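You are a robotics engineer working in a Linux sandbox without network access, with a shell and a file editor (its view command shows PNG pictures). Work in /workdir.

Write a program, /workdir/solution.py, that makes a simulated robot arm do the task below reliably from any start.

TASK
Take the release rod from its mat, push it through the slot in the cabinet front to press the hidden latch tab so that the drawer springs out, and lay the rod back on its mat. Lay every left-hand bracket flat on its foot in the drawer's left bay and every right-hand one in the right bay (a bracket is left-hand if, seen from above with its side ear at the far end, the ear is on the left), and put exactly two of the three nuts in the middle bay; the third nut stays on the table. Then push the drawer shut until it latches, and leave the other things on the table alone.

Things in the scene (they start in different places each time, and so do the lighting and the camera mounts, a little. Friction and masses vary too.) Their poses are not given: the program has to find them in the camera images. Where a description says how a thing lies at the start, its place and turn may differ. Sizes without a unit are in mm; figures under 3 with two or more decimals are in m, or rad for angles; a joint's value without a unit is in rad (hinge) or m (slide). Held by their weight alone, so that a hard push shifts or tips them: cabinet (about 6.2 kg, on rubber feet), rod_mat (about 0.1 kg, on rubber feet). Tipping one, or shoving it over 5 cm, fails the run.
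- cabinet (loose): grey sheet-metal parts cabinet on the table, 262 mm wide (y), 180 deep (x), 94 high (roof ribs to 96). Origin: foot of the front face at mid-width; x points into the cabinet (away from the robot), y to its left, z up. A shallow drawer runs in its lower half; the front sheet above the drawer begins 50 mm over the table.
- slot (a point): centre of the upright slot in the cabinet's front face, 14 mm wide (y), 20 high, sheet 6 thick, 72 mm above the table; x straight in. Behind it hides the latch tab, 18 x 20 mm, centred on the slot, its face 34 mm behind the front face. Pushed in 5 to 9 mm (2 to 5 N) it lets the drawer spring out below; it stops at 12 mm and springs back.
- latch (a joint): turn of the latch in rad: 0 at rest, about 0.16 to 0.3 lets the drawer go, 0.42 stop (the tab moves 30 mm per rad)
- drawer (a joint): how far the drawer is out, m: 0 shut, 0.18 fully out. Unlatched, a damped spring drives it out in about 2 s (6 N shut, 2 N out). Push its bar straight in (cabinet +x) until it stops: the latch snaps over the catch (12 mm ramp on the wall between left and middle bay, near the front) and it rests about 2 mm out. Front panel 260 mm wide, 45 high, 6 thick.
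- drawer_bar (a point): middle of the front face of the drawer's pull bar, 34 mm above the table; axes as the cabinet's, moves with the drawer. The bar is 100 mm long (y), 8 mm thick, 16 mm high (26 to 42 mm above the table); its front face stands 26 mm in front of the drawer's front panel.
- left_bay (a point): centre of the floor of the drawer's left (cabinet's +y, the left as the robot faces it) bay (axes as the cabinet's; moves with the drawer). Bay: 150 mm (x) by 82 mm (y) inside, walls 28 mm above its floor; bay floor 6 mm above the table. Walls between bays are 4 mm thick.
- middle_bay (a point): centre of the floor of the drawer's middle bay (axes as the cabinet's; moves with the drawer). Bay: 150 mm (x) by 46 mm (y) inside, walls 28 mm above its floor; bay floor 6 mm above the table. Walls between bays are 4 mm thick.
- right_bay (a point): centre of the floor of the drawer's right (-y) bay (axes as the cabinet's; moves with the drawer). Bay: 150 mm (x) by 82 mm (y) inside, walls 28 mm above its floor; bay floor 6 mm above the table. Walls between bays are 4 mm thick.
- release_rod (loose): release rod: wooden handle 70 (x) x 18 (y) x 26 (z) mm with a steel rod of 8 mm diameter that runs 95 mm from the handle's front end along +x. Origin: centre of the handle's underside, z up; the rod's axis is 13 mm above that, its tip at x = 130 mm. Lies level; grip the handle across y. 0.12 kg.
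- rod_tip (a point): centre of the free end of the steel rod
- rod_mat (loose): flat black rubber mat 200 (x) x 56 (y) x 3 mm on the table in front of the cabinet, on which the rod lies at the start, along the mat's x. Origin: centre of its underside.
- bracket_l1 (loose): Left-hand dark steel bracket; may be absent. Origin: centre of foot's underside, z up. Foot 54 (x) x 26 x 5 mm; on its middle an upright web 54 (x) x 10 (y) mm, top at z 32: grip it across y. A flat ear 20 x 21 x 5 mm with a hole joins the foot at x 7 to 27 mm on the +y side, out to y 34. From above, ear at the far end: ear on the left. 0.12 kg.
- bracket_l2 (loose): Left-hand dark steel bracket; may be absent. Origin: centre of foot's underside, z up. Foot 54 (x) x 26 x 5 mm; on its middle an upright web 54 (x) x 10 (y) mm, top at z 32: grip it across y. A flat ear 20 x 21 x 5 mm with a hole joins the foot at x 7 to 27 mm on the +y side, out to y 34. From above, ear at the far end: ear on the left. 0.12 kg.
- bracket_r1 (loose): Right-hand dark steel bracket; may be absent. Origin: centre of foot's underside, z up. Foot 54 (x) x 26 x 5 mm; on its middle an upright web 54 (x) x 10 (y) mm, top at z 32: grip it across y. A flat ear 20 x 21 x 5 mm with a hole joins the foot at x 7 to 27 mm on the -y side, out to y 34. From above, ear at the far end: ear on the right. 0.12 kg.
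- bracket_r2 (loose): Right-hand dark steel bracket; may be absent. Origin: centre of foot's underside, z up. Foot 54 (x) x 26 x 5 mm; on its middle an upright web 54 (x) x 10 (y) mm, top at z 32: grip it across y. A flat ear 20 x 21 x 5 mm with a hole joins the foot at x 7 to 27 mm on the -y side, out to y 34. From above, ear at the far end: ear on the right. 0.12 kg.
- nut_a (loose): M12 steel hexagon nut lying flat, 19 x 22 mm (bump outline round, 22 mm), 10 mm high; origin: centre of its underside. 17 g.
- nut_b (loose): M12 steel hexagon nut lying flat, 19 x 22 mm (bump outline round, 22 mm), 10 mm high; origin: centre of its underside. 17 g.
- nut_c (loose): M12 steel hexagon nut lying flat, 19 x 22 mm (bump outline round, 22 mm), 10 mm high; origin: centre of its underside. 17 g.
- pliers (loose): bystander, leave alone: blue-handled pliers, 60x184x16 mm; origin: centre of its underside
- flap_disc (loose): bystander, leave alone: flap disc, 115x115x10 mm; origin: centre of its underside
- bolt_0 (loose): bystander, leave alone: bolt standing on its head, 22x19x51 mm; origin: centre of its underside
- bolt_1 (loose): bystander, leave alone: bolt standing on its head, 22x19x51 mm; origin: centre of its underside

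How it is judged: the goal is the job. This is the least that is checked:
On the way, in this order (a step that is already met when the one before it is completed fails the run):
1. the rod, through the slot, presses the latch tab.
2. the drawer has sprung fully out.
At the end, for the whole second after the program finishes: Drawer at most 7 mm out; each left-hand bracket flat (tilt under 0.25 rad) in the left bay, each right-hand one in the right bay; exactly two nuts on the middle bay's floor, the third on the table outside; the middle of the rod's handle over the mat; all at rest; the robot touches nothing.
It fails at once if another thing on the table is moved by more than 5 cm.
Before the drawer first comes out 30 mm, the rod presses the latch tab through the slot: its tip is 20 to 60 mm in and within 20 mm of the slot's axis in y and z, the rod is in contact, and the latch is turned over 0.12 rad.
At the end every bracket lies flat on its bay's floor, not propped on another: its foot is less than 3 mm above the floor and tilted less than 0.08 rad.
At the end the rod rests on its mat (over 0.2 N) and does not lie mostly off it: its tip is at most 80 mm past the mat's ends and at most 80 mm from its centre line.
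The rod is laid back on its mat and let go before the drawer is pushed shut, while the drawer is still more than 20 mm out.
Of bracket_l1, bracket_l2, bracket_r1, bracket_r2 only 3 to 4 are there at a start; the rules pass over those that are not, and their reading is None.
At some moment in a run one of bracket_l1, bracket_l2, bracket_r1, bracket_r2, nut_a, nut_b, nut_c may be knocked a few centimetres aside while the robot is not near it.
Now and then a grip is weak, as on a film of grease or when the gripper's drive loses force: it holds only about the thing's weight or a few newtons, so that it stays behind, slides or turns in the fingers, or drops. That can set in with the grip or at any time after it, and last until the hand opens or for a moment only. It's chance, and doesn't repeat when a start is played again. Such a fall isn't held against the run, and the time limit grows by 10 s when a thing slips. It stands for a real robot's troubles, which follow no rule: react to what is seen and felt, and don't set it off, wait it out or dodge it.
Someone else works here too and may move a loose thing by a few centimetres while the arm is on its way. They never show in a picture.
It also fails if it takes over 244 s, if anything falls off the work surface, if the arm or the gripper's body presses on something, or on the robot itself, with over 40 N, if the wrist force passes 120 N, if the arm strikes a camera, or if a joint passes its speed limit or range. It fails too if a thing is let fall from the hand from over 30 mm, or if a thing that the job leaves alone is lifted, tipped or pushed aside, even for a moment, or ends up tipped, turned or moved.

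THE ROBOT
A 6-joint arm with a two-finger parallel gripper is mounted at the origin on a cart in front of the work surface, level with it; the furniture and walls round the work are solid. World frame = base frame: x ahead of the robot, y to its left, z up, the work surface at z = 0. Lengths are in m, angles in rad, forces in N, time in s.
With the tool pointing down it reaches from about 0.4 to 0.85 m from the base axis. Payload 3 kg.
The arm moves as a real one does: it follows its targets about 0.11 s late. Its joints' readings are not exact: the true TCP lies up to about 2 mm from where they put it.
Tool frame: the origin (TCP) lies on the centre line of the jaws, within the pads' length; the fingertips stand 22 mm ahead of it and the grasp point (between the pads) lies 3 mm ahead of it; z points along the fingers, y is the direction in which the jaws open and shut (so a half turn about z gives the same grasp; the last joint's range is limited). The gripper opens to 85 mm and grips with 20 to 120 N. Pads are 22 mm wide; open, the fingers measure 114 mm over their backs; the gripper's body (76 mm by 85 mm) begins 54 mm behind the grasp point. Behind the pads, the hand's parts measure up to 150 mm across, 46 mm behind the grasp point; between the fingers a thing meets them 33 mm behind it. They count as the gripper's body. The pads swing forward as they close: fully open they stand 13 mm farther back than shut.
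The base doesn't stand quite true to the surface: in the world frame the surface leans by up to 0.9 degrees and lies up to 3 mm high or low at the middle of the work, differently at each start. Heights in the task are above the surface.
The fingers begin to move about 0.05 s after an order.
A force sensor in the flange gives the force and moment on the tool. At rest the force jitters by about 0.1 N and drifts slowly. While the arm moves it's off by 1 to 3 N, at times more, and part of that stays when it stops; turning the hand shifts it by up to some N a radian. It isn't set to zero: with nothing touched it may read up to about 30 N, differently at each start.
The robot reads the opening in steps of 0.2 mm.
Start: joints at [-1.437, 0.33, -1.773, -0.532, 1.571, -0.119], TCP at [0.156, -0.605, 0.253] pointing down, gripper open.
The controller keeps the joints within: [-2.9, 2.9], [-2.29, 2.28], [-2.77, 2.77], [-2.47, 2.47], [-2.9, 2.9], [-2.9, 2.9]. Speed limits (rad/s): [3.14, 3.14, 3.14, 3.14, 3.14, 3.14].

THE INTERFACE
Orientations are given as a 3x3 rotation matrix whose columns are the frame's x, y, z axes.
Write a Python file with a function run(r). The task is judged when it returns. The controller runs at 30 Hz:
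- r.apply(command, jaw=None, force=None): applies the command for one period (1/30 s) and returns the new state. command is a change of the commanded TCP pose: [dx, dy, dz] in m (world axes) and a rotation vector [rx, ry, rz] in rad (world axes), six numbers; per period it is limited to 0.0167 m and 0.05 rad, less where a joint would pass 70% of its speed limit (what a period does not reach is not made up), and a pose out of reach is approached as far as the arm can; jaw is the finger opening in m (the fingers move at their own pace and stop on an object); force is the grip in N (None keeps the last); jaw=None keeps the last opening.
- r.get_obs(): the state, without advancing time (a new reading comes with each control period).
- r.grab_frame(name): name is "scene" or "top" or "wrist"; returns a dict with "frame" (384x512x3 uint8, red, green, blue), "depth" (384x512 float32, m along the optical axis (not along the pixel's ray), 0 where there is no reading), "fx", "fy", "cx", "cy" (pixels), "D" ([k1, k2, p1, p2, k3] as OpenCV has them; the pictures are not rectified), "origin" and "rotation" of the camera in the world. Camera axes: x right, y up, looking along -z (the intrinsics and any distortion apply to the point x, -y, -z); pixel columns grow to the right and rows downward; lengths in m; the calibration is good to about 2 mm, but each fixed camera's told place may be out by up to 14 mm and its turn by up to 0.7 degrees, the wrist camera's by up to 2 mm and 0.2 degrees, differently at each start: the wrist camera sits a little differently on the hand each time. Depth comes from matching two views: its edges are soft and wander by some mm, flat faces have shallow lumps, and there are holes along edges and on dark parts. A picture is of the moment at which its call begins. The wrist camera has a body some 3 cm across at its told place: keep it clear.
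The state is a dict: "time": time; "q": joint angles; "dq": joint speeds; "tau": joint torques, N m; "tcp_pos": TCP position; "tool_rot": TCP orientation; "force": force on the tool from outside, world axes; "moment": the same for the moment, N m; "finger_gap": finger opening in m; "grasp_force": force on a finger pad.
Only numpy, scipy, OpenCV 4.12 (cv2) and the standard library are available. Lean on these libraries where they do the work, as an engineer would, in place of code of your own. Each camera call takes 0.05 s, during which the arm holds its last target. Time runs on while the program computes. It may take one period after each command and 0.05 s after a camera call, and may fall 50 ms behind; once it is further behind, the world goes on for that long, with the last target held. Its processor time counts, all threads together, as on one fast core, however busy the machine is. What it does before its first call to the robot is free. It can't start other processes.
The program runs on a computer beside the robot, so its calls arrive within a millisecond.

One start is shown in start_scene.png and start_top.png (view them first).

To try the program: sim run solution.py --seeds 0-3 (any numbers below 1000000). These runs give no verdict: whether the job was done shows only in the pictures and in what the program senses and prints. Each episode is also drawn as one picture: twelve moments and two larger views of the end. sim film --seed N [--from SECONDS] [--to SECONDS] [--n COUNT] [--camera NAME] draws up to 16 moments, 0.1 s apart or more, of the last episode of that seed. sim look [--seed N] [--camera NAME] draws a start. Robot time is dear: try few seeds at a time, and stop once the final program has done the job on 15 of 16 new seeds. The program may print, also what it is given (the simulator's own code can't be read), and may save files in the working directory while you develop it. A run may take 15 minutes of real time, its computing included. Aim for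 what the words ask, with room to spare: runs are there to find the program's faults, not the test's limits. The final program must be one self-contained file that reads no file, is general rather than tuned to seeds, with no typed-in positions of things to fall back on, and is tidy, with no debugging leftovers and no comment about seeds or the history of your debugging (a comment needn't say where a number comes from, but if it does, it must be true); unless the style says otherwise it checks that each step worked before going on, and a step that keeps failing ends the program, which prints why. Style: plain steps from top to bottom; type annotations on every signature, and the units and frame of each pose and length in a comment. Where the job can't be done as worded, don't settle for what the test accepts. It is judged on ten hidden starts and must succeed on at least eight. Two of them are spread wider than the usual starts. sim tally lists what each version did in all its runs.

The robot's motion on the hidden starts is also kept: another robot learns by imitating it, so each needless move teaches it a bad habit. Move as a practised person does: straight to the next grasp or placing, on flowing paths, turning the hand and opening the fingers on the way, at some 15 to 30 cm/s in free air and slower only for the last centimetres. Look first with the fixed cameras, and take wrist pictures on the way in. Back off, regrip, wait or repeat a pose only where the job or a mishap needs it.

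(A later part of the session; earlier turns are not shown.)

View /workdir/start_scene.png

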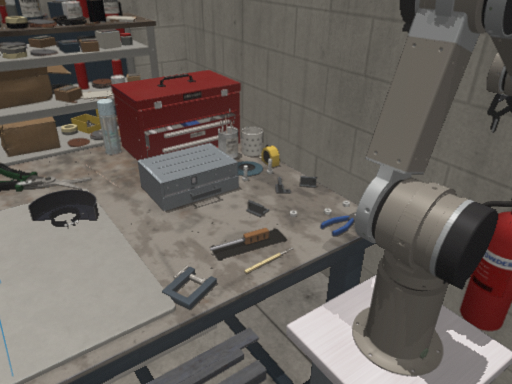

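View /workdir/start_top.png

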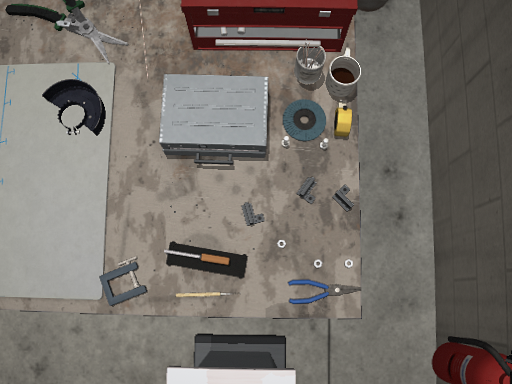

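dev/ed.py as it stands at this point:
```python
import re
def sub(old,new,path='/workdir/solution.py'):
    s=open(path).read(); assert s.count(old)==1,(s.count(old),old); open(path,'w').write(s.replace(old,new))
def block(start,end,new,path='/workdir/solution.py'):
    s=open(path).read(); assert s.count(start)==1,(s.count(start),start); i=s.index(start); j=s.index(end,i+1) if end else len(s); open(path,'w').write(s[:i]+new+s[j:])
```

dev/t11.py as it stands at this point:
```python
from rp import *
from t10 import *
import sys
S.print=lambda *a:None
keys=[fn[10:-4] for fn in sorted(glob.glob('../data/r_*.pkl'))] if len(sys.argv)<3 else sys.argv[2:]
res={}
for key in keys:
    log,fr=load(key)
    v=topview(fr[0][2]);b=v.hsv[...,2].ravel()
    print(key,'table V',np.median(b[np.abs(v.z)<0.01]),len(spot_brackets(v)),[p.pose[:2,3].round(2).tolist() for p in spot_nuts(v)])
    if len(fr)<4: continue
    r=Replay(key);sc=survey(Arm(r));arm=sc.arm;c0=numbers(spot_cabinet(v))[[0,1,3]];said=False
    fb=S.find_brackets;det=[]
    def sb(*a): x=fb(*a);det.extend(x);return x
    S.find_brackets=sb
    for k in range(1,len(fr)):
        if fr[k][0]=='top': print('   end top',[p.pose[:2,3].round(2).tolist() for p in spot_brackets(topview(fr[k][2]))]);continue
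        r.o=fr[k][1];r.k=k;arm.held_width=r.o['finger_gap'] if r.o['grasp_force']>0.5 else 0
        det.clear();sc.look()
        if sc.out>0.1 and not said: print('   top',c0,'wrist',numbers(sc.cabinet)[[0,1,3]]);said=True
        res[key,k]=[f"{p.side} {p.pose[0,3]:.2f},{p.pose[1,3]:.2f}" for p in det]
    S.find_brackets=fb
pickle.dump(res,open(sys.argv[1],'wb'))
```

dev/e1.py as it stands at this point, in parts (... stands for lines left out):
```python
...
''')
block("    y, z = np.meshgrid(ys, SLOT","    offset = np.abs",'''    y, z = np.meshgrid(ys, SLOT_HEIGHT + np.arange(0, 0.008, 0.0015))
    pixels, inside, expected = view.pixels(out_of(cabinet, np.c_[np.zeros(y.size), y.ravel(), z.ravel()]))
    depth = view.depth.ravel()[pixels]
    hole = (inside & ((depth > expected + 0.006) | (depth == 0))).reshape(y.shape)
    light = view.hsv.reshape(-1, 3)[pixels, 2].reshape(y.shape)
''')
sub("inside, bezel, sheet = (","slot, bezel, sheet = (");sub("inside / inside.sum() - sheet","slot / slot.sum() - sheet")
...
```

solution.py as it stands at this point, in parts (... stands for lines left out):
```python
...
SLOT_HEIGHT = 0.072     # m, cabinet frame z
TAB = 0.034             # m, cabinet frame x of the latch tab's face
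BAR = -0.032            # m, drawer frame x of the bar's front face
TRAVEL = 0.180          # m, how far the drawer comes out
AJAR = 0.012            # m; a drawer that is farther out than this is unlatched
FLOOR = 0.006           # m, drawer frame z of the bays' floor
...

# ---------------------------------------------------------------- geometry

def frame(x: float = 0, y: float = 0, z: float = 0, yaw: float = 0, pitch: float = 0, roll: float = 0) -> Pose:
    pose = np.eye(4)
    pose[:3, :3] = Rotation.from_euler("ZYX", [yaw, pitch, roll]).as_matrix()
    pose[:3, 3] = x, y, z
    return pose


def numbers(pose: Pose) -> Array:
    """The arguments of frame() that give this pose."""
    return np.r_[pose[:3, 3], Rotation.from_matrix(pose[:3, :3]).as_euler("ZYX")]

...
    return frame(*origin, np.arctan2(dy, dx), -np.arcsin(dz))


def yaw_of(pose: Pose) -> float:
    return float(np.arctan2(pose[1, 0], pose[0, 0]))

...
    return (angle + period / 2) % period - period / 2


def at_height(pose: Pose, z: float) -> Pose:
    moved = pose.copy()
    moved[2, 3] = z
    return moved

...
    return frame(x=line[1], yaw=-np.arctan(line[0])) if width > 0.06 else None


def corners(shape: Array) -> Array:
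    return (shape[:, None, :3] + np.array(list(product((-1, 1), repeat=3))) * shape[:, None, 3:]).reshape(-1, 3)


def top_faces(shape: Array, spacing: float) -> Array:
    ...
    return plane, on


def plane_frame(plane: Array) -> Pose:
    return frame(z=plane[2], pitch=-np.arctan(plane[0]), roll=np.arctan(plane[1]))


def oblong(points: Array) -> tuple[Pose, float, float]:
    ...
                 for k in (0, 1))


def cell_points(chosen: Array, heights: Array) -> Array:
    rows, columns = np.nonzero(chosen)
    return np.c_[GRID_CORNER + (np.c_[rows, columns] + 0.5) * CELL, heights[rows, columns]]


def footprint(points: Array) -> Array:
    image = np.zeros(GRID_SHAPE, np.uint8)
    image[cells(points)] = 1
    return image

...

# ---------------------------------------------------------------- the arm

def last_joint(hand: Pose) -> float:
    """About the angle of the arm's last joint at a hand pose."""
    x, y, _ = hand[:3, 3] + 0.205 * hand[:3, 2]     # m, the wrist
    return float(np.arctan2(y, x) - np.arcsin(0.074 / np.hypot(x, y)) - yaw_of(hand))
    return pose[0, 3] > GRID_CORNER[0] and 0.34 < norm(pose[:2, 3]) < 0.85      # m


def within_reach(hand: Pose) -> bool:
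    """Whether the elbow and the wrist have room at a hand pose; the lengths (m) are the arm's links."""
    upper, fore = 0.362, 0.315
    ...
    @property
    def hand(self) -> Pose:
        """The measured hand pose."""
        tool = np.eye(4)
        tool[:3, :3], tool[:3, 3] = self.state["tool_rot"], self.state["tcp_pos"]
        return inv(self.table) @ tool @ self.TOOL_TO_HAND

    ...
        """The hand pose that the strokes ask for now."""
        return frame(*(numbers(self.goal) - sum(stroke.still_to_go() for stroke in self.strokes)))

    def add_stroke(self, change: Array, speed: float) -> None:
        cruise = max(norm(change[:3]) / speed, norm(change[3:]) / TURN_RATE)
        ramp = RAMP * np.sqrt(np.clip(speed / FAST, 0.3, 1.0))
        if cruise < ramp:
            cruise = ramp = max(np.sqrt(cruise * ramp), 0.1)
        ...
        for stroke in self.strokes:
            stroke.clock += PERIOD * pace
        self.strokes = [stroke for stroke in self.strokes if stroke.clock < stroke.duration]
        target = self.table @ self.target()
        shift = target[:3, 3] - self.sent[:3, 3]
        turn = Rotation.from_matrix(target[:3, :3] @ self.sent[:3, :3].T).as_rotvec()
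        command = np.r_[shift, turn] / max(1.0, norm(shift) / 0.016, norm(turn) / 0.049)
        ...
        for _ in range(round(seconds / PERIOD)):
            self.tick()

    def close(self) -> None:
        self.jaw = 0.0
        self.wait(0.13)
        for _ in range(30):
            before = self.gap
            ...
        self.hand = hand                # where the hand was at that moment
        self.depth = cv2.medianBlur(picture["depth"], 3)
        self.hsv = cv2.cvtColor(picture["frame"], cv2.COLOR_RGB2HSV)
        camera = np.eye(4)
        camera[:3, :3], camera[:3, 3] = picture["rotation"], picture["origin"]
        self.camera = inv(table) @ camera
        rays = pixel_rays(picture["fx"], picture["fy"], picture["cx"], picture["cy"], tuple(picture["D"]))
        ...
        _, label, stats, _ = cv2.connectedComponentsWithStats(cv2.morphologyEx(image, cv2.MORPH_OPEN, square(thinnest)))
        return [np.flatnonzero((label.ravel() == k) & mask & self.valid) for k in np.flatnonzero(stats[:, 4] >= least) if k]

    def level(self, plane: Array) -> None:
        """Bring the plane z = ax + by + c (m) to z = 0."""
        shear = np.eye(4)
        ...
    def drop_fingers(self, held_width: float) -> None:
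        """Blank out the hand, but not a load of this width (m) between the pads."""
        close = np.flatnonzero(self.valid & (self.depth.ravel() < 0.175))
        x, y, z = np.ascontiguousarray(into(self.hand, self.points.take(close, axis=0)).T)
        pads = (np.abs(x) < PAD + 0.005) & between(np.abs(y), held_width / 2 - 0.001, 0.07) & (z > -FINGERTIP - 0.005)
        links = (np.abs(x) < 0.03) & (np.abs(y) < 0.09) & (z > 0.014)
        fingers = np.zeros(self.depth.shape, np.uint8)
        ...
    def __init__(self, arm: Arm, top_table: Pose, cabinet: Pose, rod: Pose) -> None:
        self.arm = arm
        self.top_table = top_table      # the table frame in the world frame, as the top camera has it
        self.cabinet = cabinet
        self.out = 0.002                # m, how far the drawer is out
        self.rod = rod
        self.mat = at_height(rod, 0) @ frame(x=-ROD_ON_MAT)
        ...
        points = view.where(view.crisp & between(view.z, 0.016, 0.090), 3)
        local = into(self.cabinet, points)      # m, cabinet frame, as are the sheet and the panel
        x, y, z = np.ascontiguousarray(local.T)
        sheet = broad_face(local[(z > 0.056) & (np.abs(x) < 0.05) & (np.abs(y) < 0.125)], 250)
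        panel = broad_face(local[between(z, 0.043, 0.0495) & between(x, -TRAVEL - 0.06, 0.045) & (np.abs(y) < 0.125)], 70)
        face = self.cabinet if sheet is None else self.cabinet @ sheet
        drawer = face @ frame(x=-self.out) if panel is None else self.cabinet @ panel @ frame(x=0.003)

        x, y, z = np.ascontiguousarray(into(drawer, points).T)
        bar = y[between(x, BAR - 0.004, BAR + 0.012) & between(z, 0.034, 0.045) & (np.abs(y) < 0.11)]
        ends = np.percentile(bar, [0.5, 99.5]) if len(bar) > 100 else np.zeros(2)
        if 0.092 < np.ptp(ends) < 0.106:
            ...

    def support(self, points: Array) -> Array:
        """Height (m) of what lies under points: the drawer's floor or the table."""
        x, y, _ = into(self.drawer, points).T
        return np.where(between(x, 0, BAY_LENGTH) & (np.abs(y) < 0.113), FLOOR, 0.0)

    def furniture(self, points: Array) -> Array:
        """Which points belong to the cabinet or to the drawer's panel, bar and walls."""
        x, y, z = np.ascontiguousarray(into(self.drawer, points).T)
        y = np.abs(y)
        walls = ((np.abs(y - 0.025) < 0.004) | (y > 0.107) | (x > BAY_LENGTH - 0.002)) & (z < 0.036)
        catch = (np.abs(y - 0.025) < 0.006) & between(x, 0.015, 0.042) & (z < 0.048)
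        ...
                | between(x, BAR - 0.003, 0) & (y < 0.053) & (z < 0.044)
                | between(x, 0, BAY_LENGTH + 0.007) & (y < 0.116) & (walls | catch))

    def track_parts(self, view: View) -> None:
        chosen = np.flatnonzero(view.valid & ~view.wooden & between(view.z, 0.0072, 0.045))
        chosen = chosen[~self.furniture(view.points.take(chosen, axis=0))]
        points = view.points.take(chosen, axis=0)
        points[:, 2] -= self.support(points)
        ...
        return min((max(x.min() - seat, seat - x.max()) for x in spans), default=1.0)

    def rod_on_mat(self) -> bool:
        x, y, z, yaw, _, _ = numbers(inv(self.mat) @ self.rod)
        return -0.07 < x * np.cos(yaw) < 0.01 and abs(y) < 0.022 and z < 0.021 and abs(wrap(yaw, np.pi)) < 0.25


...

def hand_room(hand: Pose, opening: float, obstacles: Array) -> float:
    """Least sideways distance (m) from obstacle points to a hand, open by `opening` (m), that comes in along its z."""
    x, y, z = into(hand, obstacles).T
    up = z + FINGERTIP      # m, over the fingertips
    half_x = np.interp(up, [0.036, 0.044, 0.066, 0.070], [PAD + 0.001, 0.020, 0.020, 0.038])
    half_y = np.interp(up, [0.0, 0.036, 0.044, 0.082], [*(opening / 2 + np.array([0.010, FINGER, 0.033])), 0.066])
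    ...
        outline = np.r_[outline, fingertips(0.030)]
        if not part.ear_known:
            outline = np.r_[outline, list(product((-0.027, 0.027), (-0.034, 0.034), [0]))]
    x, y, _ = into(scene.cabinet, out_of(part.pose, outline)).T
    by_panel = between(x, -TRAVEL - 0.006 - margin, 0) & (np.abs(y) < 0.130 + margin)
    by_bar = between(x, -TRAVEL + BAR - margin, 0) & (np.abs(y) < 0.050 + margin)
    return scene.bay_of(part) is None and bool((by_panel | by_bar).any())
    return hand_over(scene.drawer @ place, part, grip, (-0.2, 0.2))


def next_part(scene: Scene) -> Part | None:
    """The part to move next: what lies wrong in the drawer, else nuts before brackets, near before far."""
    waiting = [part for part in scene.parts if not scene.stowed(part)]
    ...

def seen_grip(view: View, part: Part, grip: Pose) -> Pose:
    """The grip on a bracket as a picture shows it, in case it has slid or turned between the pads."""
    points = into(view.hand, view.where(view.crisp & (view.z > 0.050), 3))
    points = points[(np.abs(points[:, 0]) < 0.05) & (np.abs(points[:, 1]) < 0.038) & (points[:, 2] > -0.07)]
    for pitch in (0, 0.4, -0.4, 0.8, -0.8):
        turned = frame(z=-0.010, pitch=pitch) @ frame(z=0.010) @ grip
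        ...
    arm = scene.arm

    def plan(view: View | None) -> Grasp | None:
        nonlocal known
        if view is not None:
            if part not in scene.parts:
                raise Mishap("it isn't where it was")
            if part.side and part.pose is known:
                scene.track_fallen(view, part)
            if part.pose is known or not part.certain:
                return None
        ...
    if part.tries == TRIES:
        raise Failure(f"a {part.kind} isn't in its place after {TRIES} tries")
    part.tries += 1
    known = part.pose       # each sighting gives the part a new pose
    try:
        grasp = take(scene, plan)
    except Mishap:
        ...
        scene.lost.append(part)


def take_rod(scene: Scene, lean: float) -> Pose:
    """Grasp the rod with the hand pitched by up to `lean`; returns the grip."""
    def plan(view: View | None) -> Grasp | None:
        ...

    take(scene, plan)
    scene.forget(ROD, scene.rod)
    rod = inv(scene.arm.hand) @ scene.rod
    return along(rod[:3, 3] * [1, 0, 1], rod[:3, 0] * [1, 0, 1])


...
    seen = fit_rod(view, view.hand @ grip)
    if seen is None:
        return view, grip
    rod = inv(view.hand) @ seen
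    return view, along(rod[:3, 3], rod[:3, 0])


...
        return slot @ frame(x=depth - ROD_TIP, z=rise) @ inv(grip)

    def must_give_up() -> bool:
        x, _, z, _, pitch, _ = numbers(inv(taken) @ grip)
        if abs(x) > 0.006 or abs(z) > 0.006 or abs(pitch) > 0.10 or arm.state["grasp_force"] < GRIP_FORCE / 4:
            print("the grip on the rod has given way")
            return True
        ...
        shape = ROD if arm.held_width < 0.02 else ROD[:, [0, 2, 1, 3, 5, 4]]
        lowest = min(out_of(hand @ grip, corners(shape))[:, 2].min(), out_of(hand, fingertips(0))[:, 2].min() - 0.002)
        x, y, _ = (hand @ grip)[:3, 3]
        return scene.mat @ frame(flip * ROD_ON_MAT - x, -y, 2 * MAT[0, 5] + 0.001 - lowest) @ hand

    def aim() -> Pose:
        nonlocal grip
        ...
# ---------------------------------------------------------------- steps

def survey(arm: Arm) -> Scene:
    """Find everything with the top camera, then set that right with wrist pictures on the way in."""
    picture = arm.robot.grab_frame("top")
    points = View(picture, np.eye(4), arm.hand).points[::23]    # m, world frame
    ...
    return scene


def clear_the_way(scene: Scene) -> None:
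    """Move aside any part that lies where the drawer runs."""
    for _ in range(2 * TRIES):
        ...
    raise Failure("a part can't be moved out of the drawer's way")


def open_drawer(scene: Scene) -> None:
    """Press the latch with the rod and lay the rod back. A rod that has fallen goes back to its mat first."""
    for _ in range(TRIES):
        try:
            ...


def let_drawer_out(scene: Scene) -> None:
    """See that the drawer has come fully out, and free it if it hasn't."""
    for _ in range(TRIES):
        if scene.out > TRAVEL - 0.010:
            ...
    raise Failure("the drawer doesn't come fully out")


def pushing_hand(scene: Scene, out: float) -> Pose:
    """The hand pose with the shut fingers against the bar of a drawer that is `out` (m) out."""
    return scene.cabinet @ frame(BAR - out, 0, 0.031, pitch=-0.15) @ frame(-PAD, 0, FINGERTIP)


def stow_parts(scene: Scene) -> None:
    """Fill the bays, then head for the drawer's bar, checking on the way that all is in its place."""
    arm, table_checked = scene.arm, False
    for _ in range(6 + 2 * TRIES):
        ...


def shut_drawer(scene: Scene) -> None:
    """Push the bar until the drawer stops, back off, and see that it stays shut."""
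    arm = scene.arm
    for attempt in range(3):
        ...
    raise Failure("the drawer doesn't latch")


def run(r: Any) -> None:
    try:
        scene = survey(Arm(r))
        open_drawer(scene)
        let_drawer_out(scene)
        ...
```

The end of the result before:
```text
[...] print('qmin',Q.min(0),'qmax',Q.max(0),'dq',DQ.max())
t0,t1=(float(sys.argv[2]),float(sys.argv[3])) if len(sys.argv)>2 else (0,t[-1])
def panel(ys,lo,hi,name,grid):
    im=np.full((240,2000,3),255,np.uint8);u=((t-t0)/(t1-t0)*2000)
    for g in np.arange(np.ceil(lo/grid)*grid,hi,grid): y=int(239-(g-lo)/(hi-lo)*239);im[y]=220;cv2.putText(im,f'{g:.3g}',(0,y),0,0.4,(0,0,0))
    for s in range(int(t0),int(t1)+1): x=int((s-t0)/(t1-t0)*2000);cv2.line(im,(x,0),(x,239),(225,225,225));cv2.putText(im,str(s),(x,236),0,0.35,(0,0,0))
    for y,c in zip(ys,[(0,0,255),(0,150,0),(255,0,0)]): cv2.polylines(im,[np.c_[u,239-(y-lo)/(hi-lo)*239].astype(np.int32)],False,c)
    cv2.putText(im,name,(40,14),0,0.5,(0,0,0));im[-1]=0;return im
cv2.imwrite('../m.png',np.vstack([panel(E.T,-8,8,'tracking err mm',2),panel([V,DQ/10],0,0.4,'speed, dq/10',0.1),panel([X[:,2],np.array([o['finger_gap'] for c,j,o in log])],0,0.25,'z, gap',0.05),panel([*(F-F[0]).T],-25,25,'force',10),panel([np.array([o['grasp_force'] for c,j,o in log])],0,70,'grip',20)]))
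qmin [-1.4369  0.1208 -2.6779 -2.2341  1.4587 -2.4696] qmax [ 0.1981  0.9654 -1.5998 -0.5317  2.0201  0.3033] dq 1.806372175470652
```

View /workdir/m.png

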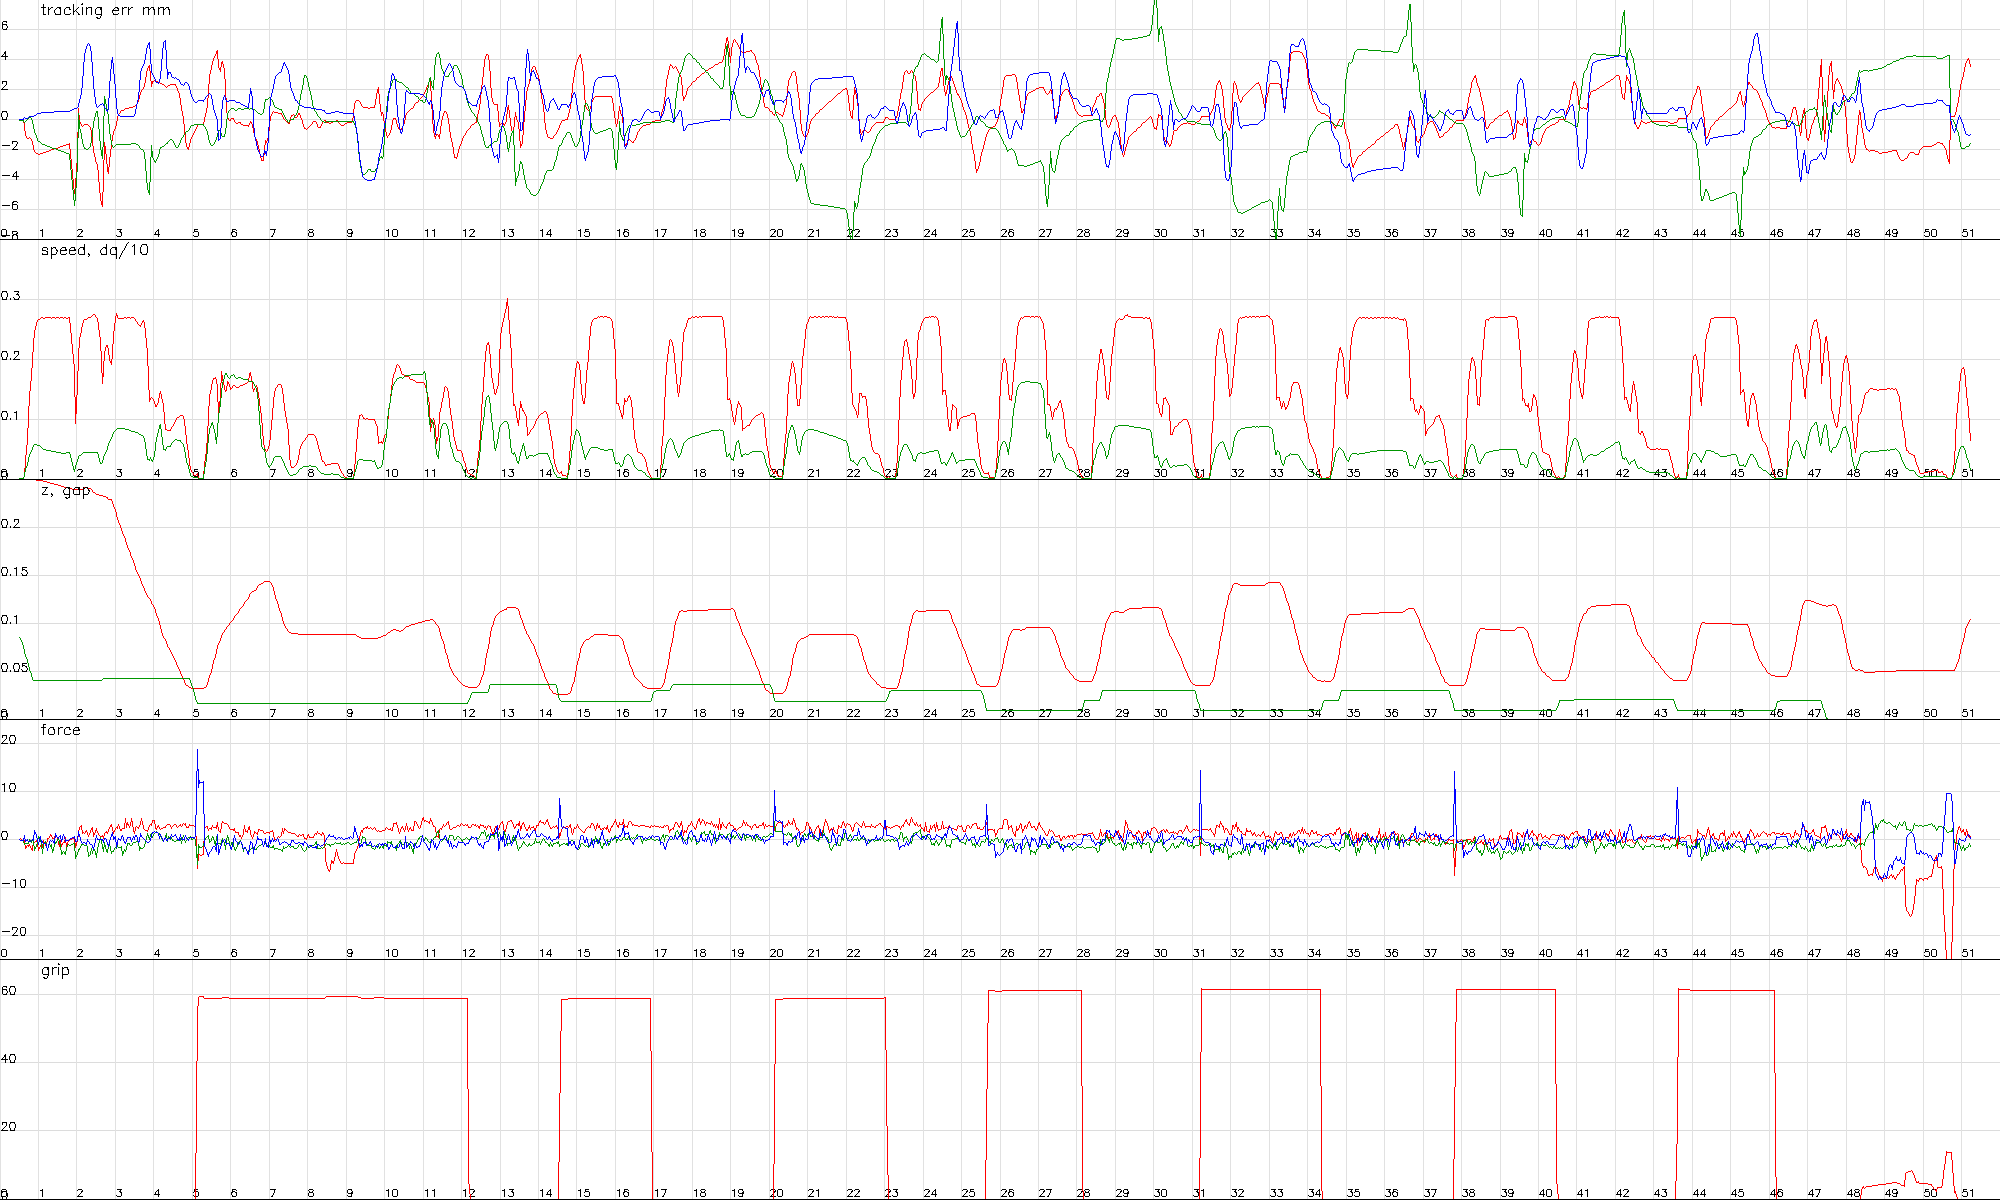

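```bash
cd /workdir/dev && cat > e14.py <<'E'
from ed import *
sub('''        nonlocal known
''','''        nonlocal known, pictures
''')
sub('''            if part.side and part.pose is known:
''','''            pictures += 1
            if part.side and part.pose is known and (pictures > 1 or not part.upright):
''')
sub('''    known = part.pose       # each sighting gives the part a new pose
''','''    known, pictures = part.pose, 0      # each sighting gives the part a new pose
''')
sub('''    return scene.cabinet @ frame(BAR - out, 0, 0.031, pitch=-0.15) @ frame(-PAD, 0, FINGERTIP)''',
    '''    return scene.cabinet @ frame(BAR - out, 0, BAR_HEIGHT, pitch=-0.08) @ frame(-PAD, 0, FINGERTIP)''')
sub('''TRAVEL = 0.180 ''','''BAR_HEIGHT = 0.034      # m, drawer frame z of the bar's middle
TRAVEL = 0.180 ''')
sub('''        return scene.mat @ frame(flip * ROD_ON_MAT - x, -y, 2 * MAT[0, 5] + 0.001 - lowest) @ hand
''','''        hand = scene.mat @ frame(flip * ROD_ON_MAT - x, -y, 2 * MAT[0, 5] + 0.001 - lowest) @ hand
        to_bar = BAR - TRAVEL - into(scene.cabinet, hand[:3, 3])[0]     # m; the fingers keep clear of the bar
        hand[:3, 3] -= np.clip(0.040 - to_bar, 0, 0.014) * scene.cabinet[:3, 0]
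        return hand
''')
E
python3 e14.py; awk 'length>120 {print NR": "$0}' ../solution.py; python3 -m pyflakes ../solution.py 2>&1 | head; python3 - <<'E'
import ast,re
src=open('/workdir/solution.py').read();t=ast.parse(src)
for n in ast.walk(t):
    if isinstance(n,ast.FunctionDef):
        if n.returns is None or any(a.annotation is None and a.arg!='self' for a in n.args.args): print('unannotated',n.name)
        if len(re.findall(r'\b'+n.name+r'\b',src))<2: print('unused',n.name)
        if not ast.get_docstring(n): print('no doc',n.name,end='; ')
for n in t.body:
    if isinstance(n,ast.Assign):
        nm=n.targets[0].id
        if len(re.findall(r'\b'+nm+r'\b',src))<2: print('unused',nm)
E
```

```text
467:         """The pixel indices of a mask's patches of `least` pixels or more, without parts under `thinnest` pixels wide."""
468:         image = cv2.morphologyEx((mask & self.valid).reshape(self.depth.shape).astype(np.uint8), cv2.MORPH_CLOSE, square(3))
470:         return [np.flatnonzero((label.ravel() == k) & mask & self.valid) for k in np.flatnonzero(stats[:, 4] >= least) if k]
577:     peaks = (score > 0.08) & (score == cv2.dilate(score, square(9))) & (bump > 0.002) & (cv2.dilate(z, square(13)) < 0.018)
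591:         webs += [group[x < -0.001], group[x > 0.001]] if 0.100 < length < 0.116 else [group]     # two may touch end to end
684:     behind = np.where(view.depth.ravel()[pixels] > 0, view.depth.ravel()[pixels] - expected, 1.0)   # m, behind the sheet
746:         panel = broad_face(local[between(z, 0.043, 0.0495) & between(x, -TRAVEL - 0.06, 0.045) & (np.abs(y) < 0.125)], 70)
755:         near = between(x, BAR - 0.01, max(-into(face, drawer[:3, 3])[0] - 0.005, 0.002)) & (np.abs(y) < 0.14) & (z < 0.05)
758:             for guess in [drawer @ frame(y=shift) for shift in (0, -0.015, 0.015, -0.03, 0.03)]:    # m; it may have been moved
856:         known = [part for part in self.parts if part is not sought and part.upright and (part.ear_known or part.certain)]
864:             if oblong(group)[1] < 0.10 and group[:, 2].max() > 0.018 and all(norm(middle - np.median(heap, axis=0)) > 0.03 for heap in heaps):
871:         attitudes = ((0, 0), (0, 0.7), (0, -0.7), (0, 1.3), (0, -1.6), (0, -2.4), (1.57, 0), (-1.57, 0))     # pitch, roll
877:                 pose = fit_bracket(view, shape, heap, [centre @ frame(yaw=k * np.pi / 2, pitch=pitch, roll=side * roll) @ frame(z=-0.014)
899:         points = view.where(between(view.z, 0.0018, 0.005) & (brightness < 0.5 * np.percentile(brightness[::97], 75)), 2)
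943:         spans = [into(self.drawer, out_of(part.pose, corners(part.shape)))[:, 0] for part in self.parts if self.bay_of(part) == bay]
992:         ways = [(0.0, 0.0035, 0.036, 0.0), *((shift, 0.0035, 0.028, 0.4 + 80 * abs(shift)) for shift in (0, -0.005, 0.005))]
995:         ways = [(0.0, 0.012, 0.030, 0.0), *((shift, 0.017, 0.020, 0.4 + 60 * abs(shift)) for shift in (0, -0.008, 0.008, -0.016, 0.016))]
999:         turning = abs(yaw - yaw_of(scene.arm.goal)) + 1.2 * min(abs(yaw - end) for end in ends) + 12 * max(twist - 2.4, 0)
1003:             options.append((turning + cost + 600 * max(0.006 - room, 0) + 10 * (room < 0), Grasp(hand, opening, width, room)))
1013:     """For a fallen or hemmed-in bracket: a hold with room round it, best one in which pitching the hand stands it up."""
1030:         pads = np.array(list(product((-PAD, 0, PAD), (-width / 2 - 0.005, width / 2 + 0.005), np.linspace(-FINGERTIP, 0.015, 6))))
1031:         if back_off > 0.008 or not within_reach(hand) or distance_to(part.shape, into(part.pose, out_of(hand, pads))).min() < 0.001:
1038:             options.append((cost + extra + 300 * max(0.005 - room, 0) + 10 * (room < 0), Grasp(hand, opening, width, room)))
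1050:         hands = [frame(x, y, lowest - PAD * np.sin(pitch) + FINGERTIP * np.cos(pitch), yaw, pitch) for pitch in np.linspace(lean, 0, 5)]
1098:         costs = norm(spots[:, :2] - here[:2, 3], axis=1) + 0.05 * abs(yaw - yaw_of(here)) + 20 * np.maximum(0.022 - least, 0)
1103:         if within_reach(hand) and within_reach(at_height(hand, CRUISE)) and hand_room(hand, width + 0.012, obstacles) > 0.005:
1110:     x = max(NUT_SEATS if part.kind == "nut" else BRACKET_SEATS, key=lambda seat: min(scene.seat_room(part.side, seat), 0.034))
1131:         trouble = 100 * max(0.004 - grasp.room, 0) + (not within_reach(grasp.hand)) + 0.6 * (not part.seen and not part.tries)
1588:         for out, speed, lead, limit in ((0.020, 0.15, 0.25, 30.0), (0.005, 0.04, 0.1, 35.0), (-0.010, 0.012, 1.2, 35.0)):
no doc frame; no doc yaw_of; no doc wrap; no doc at_height; no doc between; no doc thinned; no doc corners; no doc plane_frame; no doc cell_points; no doc footprint; no doc square; no doc run; no doc step; no doc misfit; no doc still_to_go; no doc __init__; no doc add_stroke; no doc brake; no doc wait; no doc close; no doc __init__; no doc certain; no doc shape; no doc upright; no doc scored; no doc __init__; no doc drawer; no doc track_parts; no doc every; no doc rod_on_mat; no doc effort; no doc hover; no doc plan; no doc aim; no doc plan; no doc must_give_up; no doc aim; no doc run_up; no doc has_left; no doc has_arrived; no doc is_askew; no doc found_in;
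```

```bash
cd /workdir/dev && cp ../solution.py before_tidy.py && cat > e15.py <<'E'
from ed import *
block('''        """The pixel indices of a mask's patches''','''    def level(''','''        """The pixel indices of a mask's patches of `least` pixels or more, bits under `thinnest` pixels cut off."""
        mask = mask & self.valid
        image = cv2.morphologyEx(mask.reshape(self.depth.shape).astype(np.uint8), cv2.MORPH_CLOSE, square(3))
        _, label, stats, _ = cv2.connectedComponentsWithStats(cv2.morphologyEx(image, cv2.MORPH_OPEN, square(thinnest)))
        return [np.flatnonzero((label.ravel() == k) & mask) for k in np.flatnonzero(stats[:, 4] >= least) if k]

''')
sub('''    peaks = (score > 0.08) & (score == cv2.dilate(score, square(9))) & (bump > 0.002) & (cv2.dilate(z, square(13)) < 0.018)
''','''    low_bump = (bump > 0.002) & (cv2.dilate(z, square(13)) < 0.018)     # m
    peaks = (score > 0.08) & (score == cv2.dilate(score, square(9))) & low_bump
''')
sub('''        webs += [group[x < -0.001], group[x > 0.001]] if 0.100 < length < 0.116 else [group]     # two may touch end to end
''','''        end_to_end = 0.100 < length < 0.116     # m: two brackets that touch
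        webs += [group[x < -0.001], group[x > 0.001]] if end_to_end else [group]
''')
sub('''    behind = np.where(view.depth.ravel()[pixels] > 0, view.depth.ravel()[pixels] - expected, 1.0)   # m, behind the sheet
''','''    depth = view.depth.ravel()[pixels]
    behind = np.where(depth > 0, depth - expected, 1.0)     # m, behind the sheet
''')
sub('''        sheet = broad_face(local[(z > 0.056) & (np.abs(x) < 0.05) & (np.abs(y) < 0.125)], 250)
        panel = broad_face(local[between(z, 0.043, 0.0495) & between(x, -TRAVEL - 0.06, 0.045) & (np.abs(y) < 0.125)], 70)
''','''        in_line = np.abs(y) < 0.125
        sheet = broad_face(local[in_line & (z > 0.056) & (np.abs(x) < 0.05)], 250)
        panel = broad_face(local[in_line & between(z, 0.043, 0.0495) & between(x, -TRAVEL - 0.06, 0.045)], 70)
''')
sub('''        x, y, z = np.ascontiguousarray(into(drawer, points).T)
''','''        x, y, z = np.ascontiguousarray(into(drawer, points).T)      # m, drawer frame
''')
sub('''        near = between(x, BAR - 0.01, max(-into(face, drawer[:3, 3])[0] - 0.005, 0.002)) & (np.abs(y) < 0.14) & (z < 0.05)
''','''        showing = max(-into(face, drawer[:3, 3])[0] - 0.005, 0.002)     # m, the drawer's length outside the cabinet
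        near = between(x, BAR - 0.01, showing) & (np.abs(y) < 0.14) & (z < 0.05)
''')
sub('''            for guess in [drawer @ frame(y=shift) for shift in (0, -0.015, 0.015, -0.03, 0.03)]:    # m; it may have been moved
''','''            shifts = (0, -0.015, 0.015, -0.03, 0.03)    # m, drawer frame y; the cabinet may have been moved
            for guess in [drawer @ frame(y=shift) for shift in shifts]:
''')
sub('''        known = [part for part in self.parts if part is not sought and part.upright and (part.ear_known or part.certain)]
''','''        known = [part for part in self.parts
                 if part is not sought and part.upright and (part.ear_known or part.certain)]
''')
sub('''            if oblong(group)[1] < 0.10 and group[:, 2].max() > 0.018 and all(norm(middle - np.median(heap, axis=0)) > 0.03 for heap in heaps):
''','''            is_new = all(norm(middle - np.median(heap, axis=0)) > 0.03 for heap in heaps)   # m
            if is_new and oblong(group)[1] < 0.10 and group[:, 2].max() > 0.018:            # m
''')
sub('''        attitudes = ((0, 0), (0, 0.7), (0, -0.7), (0, 1.3), (0, -1.6), (0, -2.4), (1.57, 0), (-1.57, 0))     # pitch, roll
''','''        # An attitude is a pitch and a left-hand bracket's roll, in rad.
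        attitudes = ((0, 0), (0, 0.7), (0, -0.7), (0, 1.3), (0, -1.6), (0, -2.4), (1.57, 0), (-1.57, 0))
''')
sub('''                pose = fit_bracket(view, shape, heap, [centre @ frame(yaw=k * np.pi / 2, pitch=pitch, roll=side * roll) @ frame(z=-0.014)
                                                       for k in range(4) for pitch, roll in attitudes])
''','''                guesses = [centre @ frame(yaw=k * np.pi / 2, pitch=pitch, roll=side * roll) @ frame(z=-0.014)
                           for k in range(4) for pitch, roll in attitudes]
                pose = fit_bracket(view, shape, heap, guesses)
''')
sub('''        points = view.where(between(view.z, 0.0018, 0.005) & (brightness < 0.5 * np.percentile(brightness[::97], 75)), 2)
''','''        dark = brightness < 0.5 * np.percentile(brightness[::97], 75)
        points = view.where(dark & between(view.z, 0.0018, 0.005), 2)
''')
sub('''        spans = [into(self.drawer, out_of(part.pose, corners(part.shape)))[:, 0] for part in self.parts if self.bay_of(part) == bay]
''','''        spans = [into(self.drawer, out_of(part.pose, corners(part.shape)))[:, 0]
                 for part in self.parts if self.bay_of(part) == bay]
''')
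sub('''        ways = [(0.0, 0.0035, 0.036, 0.0), *((shift, 0.0035, 0.028, 0.4 + 80 * abs(shift)) for shift in (0, -0.005, 0.005))]
''','''        ways = [(0.0, 0.0035, 0.036, 0.0)]
        ways += [(shift, 0.0035, 0.028, 0.4 + 80 * abs(shift)) for shift in (0, -0.005, 0.005)]
''')
sub('''        ways = [(0.0, 0.012, 0.030, 0.0), *((shift, 0.017, 0.020, 0.4 + 60 * abs(shift)) for shift in (0, -0.008, 0.008, -0.016, 0.016))]
''','''        ways = [(0.0, 0.012, 0.030, 0.0)]
        ways += [(shift, 0.017, 0.020, 0.4 + 60 * abs(shift)) for shift in (0, -0.008, 0.008, -0.016, 0.016)]
''')
sub('''        turning = abs(yaw - yaw_of(scene.arm.goal)) + 1.2 * min(abs(yaw - end) for end in ends) + 12 * max(twist - 2.4, 0)
''','''        turning = abs(yaw - yaw_of(scene.arm.goal)) + 1.2 * min(abs(yaw - end) for end in ends)
        turning += 12 * max(twist - 2.4, 0)
''')
sub('''            options.append((turning + cost + 600 * max(0.006 - room, 0) + 10 * (room < 0), Grasp(hand, opening, width, room)))
''','''            tightness = 600 * max(0.006 - room, 0) + 10 * (room < 0)
            options.append((turning + cost + tightness, Grasp(hand, opening, width, room)))
''')
sub('''"""For a fallen or hemmed-in bracket: a hold with room round it, best one in which pitching the hand stands it up."""''',
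    '''"""For a fallen or hemmed-in bracket: a hold with room, best one in which pitching the hand stands it up."""''')
sub('''        pads = np.array(list(product((-PAD, 0, PAD), (-width / 2 - 0.005, width / 2 + 0.005), np.linspace(-FINGERTIP, 0.015, 6))))
        if back_off > 0.008 or not within_reach(hand) or distance_to(part.shape, into(part.pose, out_of(hand, pads))).min() < 0.001:
''','''        pads = product((-PAD, 0, PAD), (-width / 2 - 0.005, width / 2 + 0.005), np.linspace(-FINGERTIP, 0.015, 6))
        pads = into(part.pose, out_of(hand, np.array(list(pads))))      # m, part frame
        if back_off > 0.008 or not within_reach(hand) or distance_to(part.shape, pads).min() < 0.001:
''')
sub('''            options.append((cost + extra + 300 * max(0.005 - room, 0) + 10 * (room < 0), Grasp(hand, opening, width, room)))
''','''            tightness = extra + 300 * max(0.005 - room, 0) + 10 * (room < 0)
            options.append((cost + tightness, Grasp(hand, opening, width, room)))
''')
sub('''        hands = [frame(x, y, lowest - PAD * np.sin(pitch) + FINGERTIP * np.cos(pitch), yaw, pitch) for pitch in np.linspace(lean, 0, 5)]
''','''        hands = [frame(x, y, lowest - PAD * np.sin(pitch) + FINGERTIP * np.cos(pitch), yaw, pitch)
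                 for pitch in np.linspace(lean, 0, 5)]
''')
sub('''        costs = norm(spots[:, :2] - here[:2, 3], axis=1) + 0.05 * abs(yaw - yaw_of(here)) + 20 * np.maximum(0.022 - least, 0)
''','''        way = norm(spots[:, :2] - here[:2, 3], axis=1) + 0.05 * abs(yaw - yaw_of(here))
        costs = way + 20 * np.maximum(0.022 - least, 0)
''')
sub('''        if within_reach(hand) and within_reach(at_height(hand, CRUISE)) and hand_room(hand, width + 0.012, obstacles) > 0.005:
''','''        reachable = within_reach(hand) and within_reach(at_height(hand, CRUISE))
        if reachable and hand_room(hand, width + 0.012, obstacles) > 0.005:     # m
''')
sub('''    x = max(NUT_SEATS if part.kind == "nut" else BRACKET_SEATS, key=lambda seat: min(scene.seat_room(part.side, seat), 0.034))
''','''    seats = NUT_SEATS if part.kind == "nut" else BRACKET_SEATS
    x = max(seats, key=lambda seat: min(scene.seat_room(part.side, seat), 0.034))   # m, drawer frame, as is the place
''')
sub('''        trouble = 100 * max(0.004 - grasp.room, 0) + (not within_reach(grasp.hand)) + 0.6 * (not part.seen and not part.tries)
        return way + trouble + 0.3 * (part.kind == "bracket")
''','''        trouble = 100 * max(0.004 - grasp.room, 0) + (not within_reach(grasp.hand))
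        only_a_hint = not part.seen and not part.tries
        return way + trouble + 0.6 * only_a_hint + 0.3 * (part.kind == "bracket")
''')
sub('''        for out, speed, lead, limit in ((0.020, 0.15, 0.25, 30.0), (0.005, 0.04, 0.1, 35.0), (-0.010, 0.012, 1.2, 35.0)):
''','''        stages = ((0.020, 0.15, 0.25, 30.0), (0.005, 0.04, 0.1, 35.0), (-0.010, 0.012, 1.2, 35.0))
        for out, speed, lead, limit in stages:
''')
# docstrings and units
sub('''roll: float = 0) -> Pose:
''','''roll: float = 0) -> Pose:
    """The pose at x, y, z (m), turned about z, then y, then x (rad)."""
''')
sub('''def at_height(pose: Pose, z: float) -> Pose:
''','''def at_height(pose: Pose, z: float) -> Pose:
    """The same pose at another z (m)."""
''')
sub('''def corners(shape: Array) -> Array:
''','''def corners(shape: Array) -> Array:
    """The corners (m, the shape's frame) of a shape's boxes."""
''')
sub('''def plane_frame(plane: Array) -> Pose:
''','''def plane_frame(plane: Array) -> Pose:
    """The frame that lies on the plane z = ax + by + c (m), in the plane's parent frame."""
''')
sub('''def cell_points(chosen: Array, heights: Array) -> Array:
''','''def cell_points(chosen: Array, heights: Array) -> Array:
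    """A point (m) for each chosen grid cell, at that cell's height."""
''')
sub('''def footprint(points: Array) -> Array:
''','''def footprint(points: Array) -> Array:
    """A grid image of the cells that hold points (m)."""
''')
sub('''    def add_stroke(self, change: Array, speed: float) -> None:
''','''    def add_stroke(self, change: Array, speed: float) -> None:
        """Start a change of the six numbers of frame() (m and rad) at a speed (m/s)."""
''')
sub('''    def close(self) -> None:
''','''    def close(self) -> None:
        """Shut the fingers and wait until they have stopped."""
''')
sub('''    def track_parts(self, view: View) -> None:
''','''    def track_parts(self, view: View) -> None:
        """Match the brackets and nuts in a picture to the known ones, and notice those that have gone."""
''')
sub('''        x, y, z, yaw, _, _ = numbers(inv(self.mat) @ self.rod)
''','''        """Whether the rod lies along the mat, wholly or nearly wholly on it."""
        x, y, z, yaw, _, _ = numbers(inv(self.mat) @ self.rod)      # m and rad, mat frame
''')
sub('''        x, y, _ = into(self.drawer, points).T
''','''        x, y, _ = into(self.drawer, points).T       # m, drawer frame
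''')
sub('''        x, y, z = np.ascontiguousarray(into(self.drawer, points).T)
''','''        x, y, z = np.ascontiguousarray(into(self.drawer, points).T)     # m, drawer frame
''')
sub('''        x, y, z = np.ascontiguousarray(into(self.hand, self.points.take(close, axis=0)).T)
''','''        x, y, z = np.ascontiguousarray(into(self.hand, self.points.take(close, axis=0)).T)      # m, hand frame
''')
sub('''    x, y, z = into(hand, obstacles).T
''','''    x, y, z = into(hand, obstacles).T       # m, hand frame
''')
sub('''    x, y, _ = into(scene.cabinet, out_of(part.pose, outline)).T
''','''    x, y, _ = into(scene.cabinet, out_of(part.pose, outline)).T     # m, cabinet frame
''')
sub('''    points = into(view.hand, view.where(view.crisp & (view.z > 0.050), 3))
''','''    points = into(view.hand, view.where(view.crisp & (view.z > 0.050), 3))      # m, hand frame
''')
sub('''        x, _, z, _, pitch, _ = numbers(inv(taken) @ grip)
''','''        x, _, z, _, pitch, _ = numbers(inv(taken) @ grip)       # m and rad, rod frame as it was taken
''')
sub('''    rod = inv(scene.arm.hand) @ scene.rod
''','''    rod = inv(scene.arm.hand) @ scene.rod       # hand frame; the pads centre it in y
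''')
sub('''    rod = inv(view.hand) @ seen
''','''    rod = inv(view.hand) @ seen     # hand frame
''')
sub('''        camera = np.eye(4)
''','''        camera = np.eye(4)              # world frame
''')
sub('''        tool = np.eye(4)
''','''        tool = np.eye(4)                # world frame
''')
sub('''        target = self.table @ self.target()
''','''        target = self.table @ self.target()     # world frame, as are the shift (m) and the turn (rad)
''')
sub('''    pose: Pose
    side: int = 0 ''','''    pose: Pose          # table frame
    side: int = 0 ''')
sub('''    hand: Pose
    opening''','''    hand: Pose          # table frame
    opening''')
sub('''        self.cabinet = cabinet
        self.out''','''        self.cabinet = cabinet          # table frame, as are the rod and the mat
        self.out''')
sub('''def run(r: Any) -> None:
''','''def run(r: Any) -> None:
    """Do the job with robot `r`. A step that keeps failing ends it, and the reason is printed."""
''')
sub('''    """Find everything with the top camera, then set that right with wrist pictures on the way in."""''','''    """Step 1. Find everything with the top camera, then set that right with wrist pictures on the way in."""''')
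sub('''"""Press the latch with the rod and lay the rod back. A rod that has fallen goes back to its mat first."""''','''"""Step 2. Press the latch with the rod and lay the rod back. A rod that has fallen goes to its mat first."""''')
sub('''"""See that the drawer has come fully out''','''"""Step 3. See that the drawer has come fully out''')
sub('''"""Fill the bays, then''','''"""Step 4. Fill the bays, then''')
sub('''"""Push the bar until''','''"""Step 5. Push the bar until''')
# helpers of the steps go with the moves
s=open('/workdir/solution.py').read()
def cut(s,a,b):
    i=s.index(a);j=s.index(b,i+1);return s[:i]+s[j:],s[i:j]
s,clear=cut(s,'def clear_the_way','def open_drawer')
s,push=cut(s,'def pushing_hand','def stow_parts')
s=s.replace('def take_rod(',clear+'def take_rod(').replace('def next_part(',push+'def next_part(')
open('/workdir/solution.py','w').write(s)
E
python3 e15.py; awk 'length>120 {print NR": "$0}' ../solution.py; python3 t11.py c.pk 69027 76879 | head; sed -n '/^# -* steps/,$p' ../solution.py
```

```text
69027 table V 151.0 4 [[0.41, -0.19], [0.44, -0.25], [0.36, -0.22]]
   top [ 0.7008  0.1216 -0.0491] wrist [ 0.6988  0.1152 -0.0745]
   end top [[0.63, 0.2], [0.57, 0.2]]
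76879 table V 154.0 3 [[0.41, -0.2], [0.44, -0.28], [0.4, -0.11]]
   top [ 0.7236  0.0706 -0.0696] wrist [ 0.7226  0.0654 -0.0775]
   end top []
# ---------------------------------------------------------------- steps

def survey(arm: Arm) -> Scene:
    """Step 1. Find everything with the top camera, then set that right with wrist pictures on the way in."""
    picture = arm.robot.grab_frame("top")
    points = View(picture, np.eye(4), arm.hand).points[::23]    # m, world frame
    in_reach = (points[:, 0] > 0.3) & (norm(points[:, :2], axis=1) < 0.9)
    top_table = plane_frame(fit_plane(points[in_reach], (0.05, 0.015, 0.006))[0])
    top = View(picture, top_table, arm.hand)
    cabinet, rods, hints = spot_cabinet(top), spot_rod(top), spot_brackets(top) + spot_nuts(top)
    if not rods or not hints:
        raise Failure("the top camera doesn't show the rod and the parts")
    scene = Scene(arm, top_table, cabinet, rods[0])

    x, y = np.median([hint.pose[:2, 3] for hint in hints], axis=0)
    arm.jaw = 0.040
    arm.move(frame(max(x, 0.48), y, 0.23, yaw=0.4, pitch=-0.3))
    for lead in (1.0, 0.38):
        arm.run(lead=lead)
        scene.look()

    shifts = np.array([part.pose[:2, 3] - hint.pose[:2, 3] for part in scene.parts for hint in hints
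                       if part.kind == hint.kind and apart(part.pose, hint.pose) < 0.04]).reshape(-1, 2)
    if len(shifts):     # the top camera's error is the shift on which most parts agree
        agree = norm(shifts[:, None] - shifts, axis=2) < 0.008
        shift = frame(*shifts[agree[agree.sum(1).argmax()]].mean(0))
        scene.cabinet, scene.rod, scene.mat = shift @ cabinet, shift @ scene.rod, shift @ scene.mat
        scene.top_table = top_table @ inv(shift)
        for hint in hints:
            hint.pose = shift @ hint.pose
    scene.bracket_count = int(np.clip(len(scene.every("bracket")), 3, 4))
    scene.add_hints(hints)
    print(f"found {len(scene.every('bracket'))} brackets and {len(scene.every('nut'))} nuts")
    return scene


def open_drawer(scene: Scene) -> None:
    """Step 2. Press the latch with the rod and lay the rod back. A rod that has fallen goes to its mat first."""
    for _ in range(TRIES):
        try:
            to_press = scene.out < AJAR and scene.rod_on_mat() and abs(yaw_of(scene.rod)) < ROD_YAW
            if to_press:
                clear_the_way(scene)
            grip = take_rod(scene, LEAN if to_press else 0.0)
            if to_press:
                grip = press_latch(scene, grip)
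            lay_rod(scene, grip)
        except Mishap as mishap:
            print(f"handling the rod: {mishap}")
            if not search(scene, scene.arm.goal, scene.track_rod):
                raise Failure("the rod can't be found again") from None
        if scene.out > AJAR and scene.rod_on_mat():
            print("the drawer is open and the rod is back on its mat")
            return
    raise Failure("the drawer isn't open with the rod back on its mat")


def let_drawer_out(scene: Scene) -> None:
    """Step 3. See that the drawer has come fully out, and free it if it hasn't."""
    for _ in range(TRIES):
        if scene.out > TRAVEL - 0.010:
            return
        before = scene.out
        look_from_above(scene, scene.drawer, CRUISE)
        if scene.out < before + 0.003:
            clear_the_way(scene)
    raise Failure("the drawer doesn't come fully out")


def stow_parts(scene: Scene) -> None:
    """Step 4. Fill the bays, then head for the drawer's bar, checking on the way that all is in its place."""
    arm, table_checked = scene.arm, False
    for _ in range(6 + 2 * TRIES):
        find_lost_parts(scene)
        part = next_part(scene)
        if part is not None:
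            try:
                move_part(scene, part, into_bay)
                print(f"set a {part.kind} down {PLACES[scene.bay_of(part)]}")
            except Mishap as mishap:
                print(f"stowing a {part.kind}: {mishap}")
            continue

        if not table_checked:
            scene.add_hints(spot_brackets(View(arm.robot.grab_frame("top"), scene.top_table, arm.hand)))
            table_checked = True
            if next_part(scene) is not None:
                continue
        arm.move(at_height(arm.goal, 0.13))
        arm.run(lead=0.3)
        arm.move(at_height(pushing_hand(scene, scene.out + 0.012), 0.12))
        arm.run(lead=0.45)
        scene.look()
        arm.jaw = 0.0
        arm.run(lead=0.25)
        scene.look()
        for part in [part for part in scene.parts if scene.stowed(part) and not part.certain]:
            scene.lose(part)
        if scene.lost or next_part(scene) is not None:
            continue
        if len(scene.every("bracket")) < 3 or sum(scene.stowed(nut) for nut in scene.every("nut")) != 2:
            raise Failure("not all the parts have been found")
        print(f"{len(scene.every('bracket'))} brackets and 2 nuts are seen flat in their bays")
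        return
    raise Failure("the parts don't get into their bays")


def shut_drawer(scene: Scene) -> None:
    """Step 5. Push the bar until the drawer stops, back off, and see that it stays shut."""
    arm = scene.arm
    for attempt in range(3):
        arm.move(pushing_hand(scene, scene.out + 0.012), 0.2)
        if not arm.run(lead=0.15, limit=BUMP):
            raise Failure("the fingers bumped into something in front of the drawer")
        unloaded = arm.state["force"]
        # Each stage: how far out it ends (m), its speed (m/s), its lead (s), the force that stops it (N).
        # The latch rides over the catch from about 20 to 9 mm out; the last stage feels for the stop.
        stages = ((0.020, 0.15, 0.25, 30.0), (0.005, 0.04, 0.1, 35.0), (-0.010, 0.012, 1.2, 35.0))
        for out, speed, lead, limit in stages:
            arm.move(pushing_hand(scene, out), speed)
            if not arm.run(lead, limit, unloaded):
                break
        arm.run(limit=17.0 + 6 * attempt, unloaded=unloaded)
        arm.move(arm.goal @ frame(x=-0.02, z=0.06), 0.2)
        arm.run()
        scene.look()
        if scene.out < 0.006:
            print(f"the drawer has latched, {scene.out * 1000:.0f} mm out")
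            return
        print("the drawer hasn't latched; pushing again")
        arm.move(at_height(pushing_hand(scene, TRAVEL + 0.012), CRUISE))
        arm.run()
        scene.look()
    raise Failure("the drawer doesn't latch")


def run(r: Any) -> None:
    """Do the job with robot `r`. A step that keeps failing ends it, and the reason is printed."""
    try:
        scene = survey(Arm(r))
        open_drawer(scene)
        let_drawer_out(scene)
        stow_parts(scene)
        shut_drawer(scene)
        print("done")
    except Failure as failure:
        print(f"stopped: {failure}")
```

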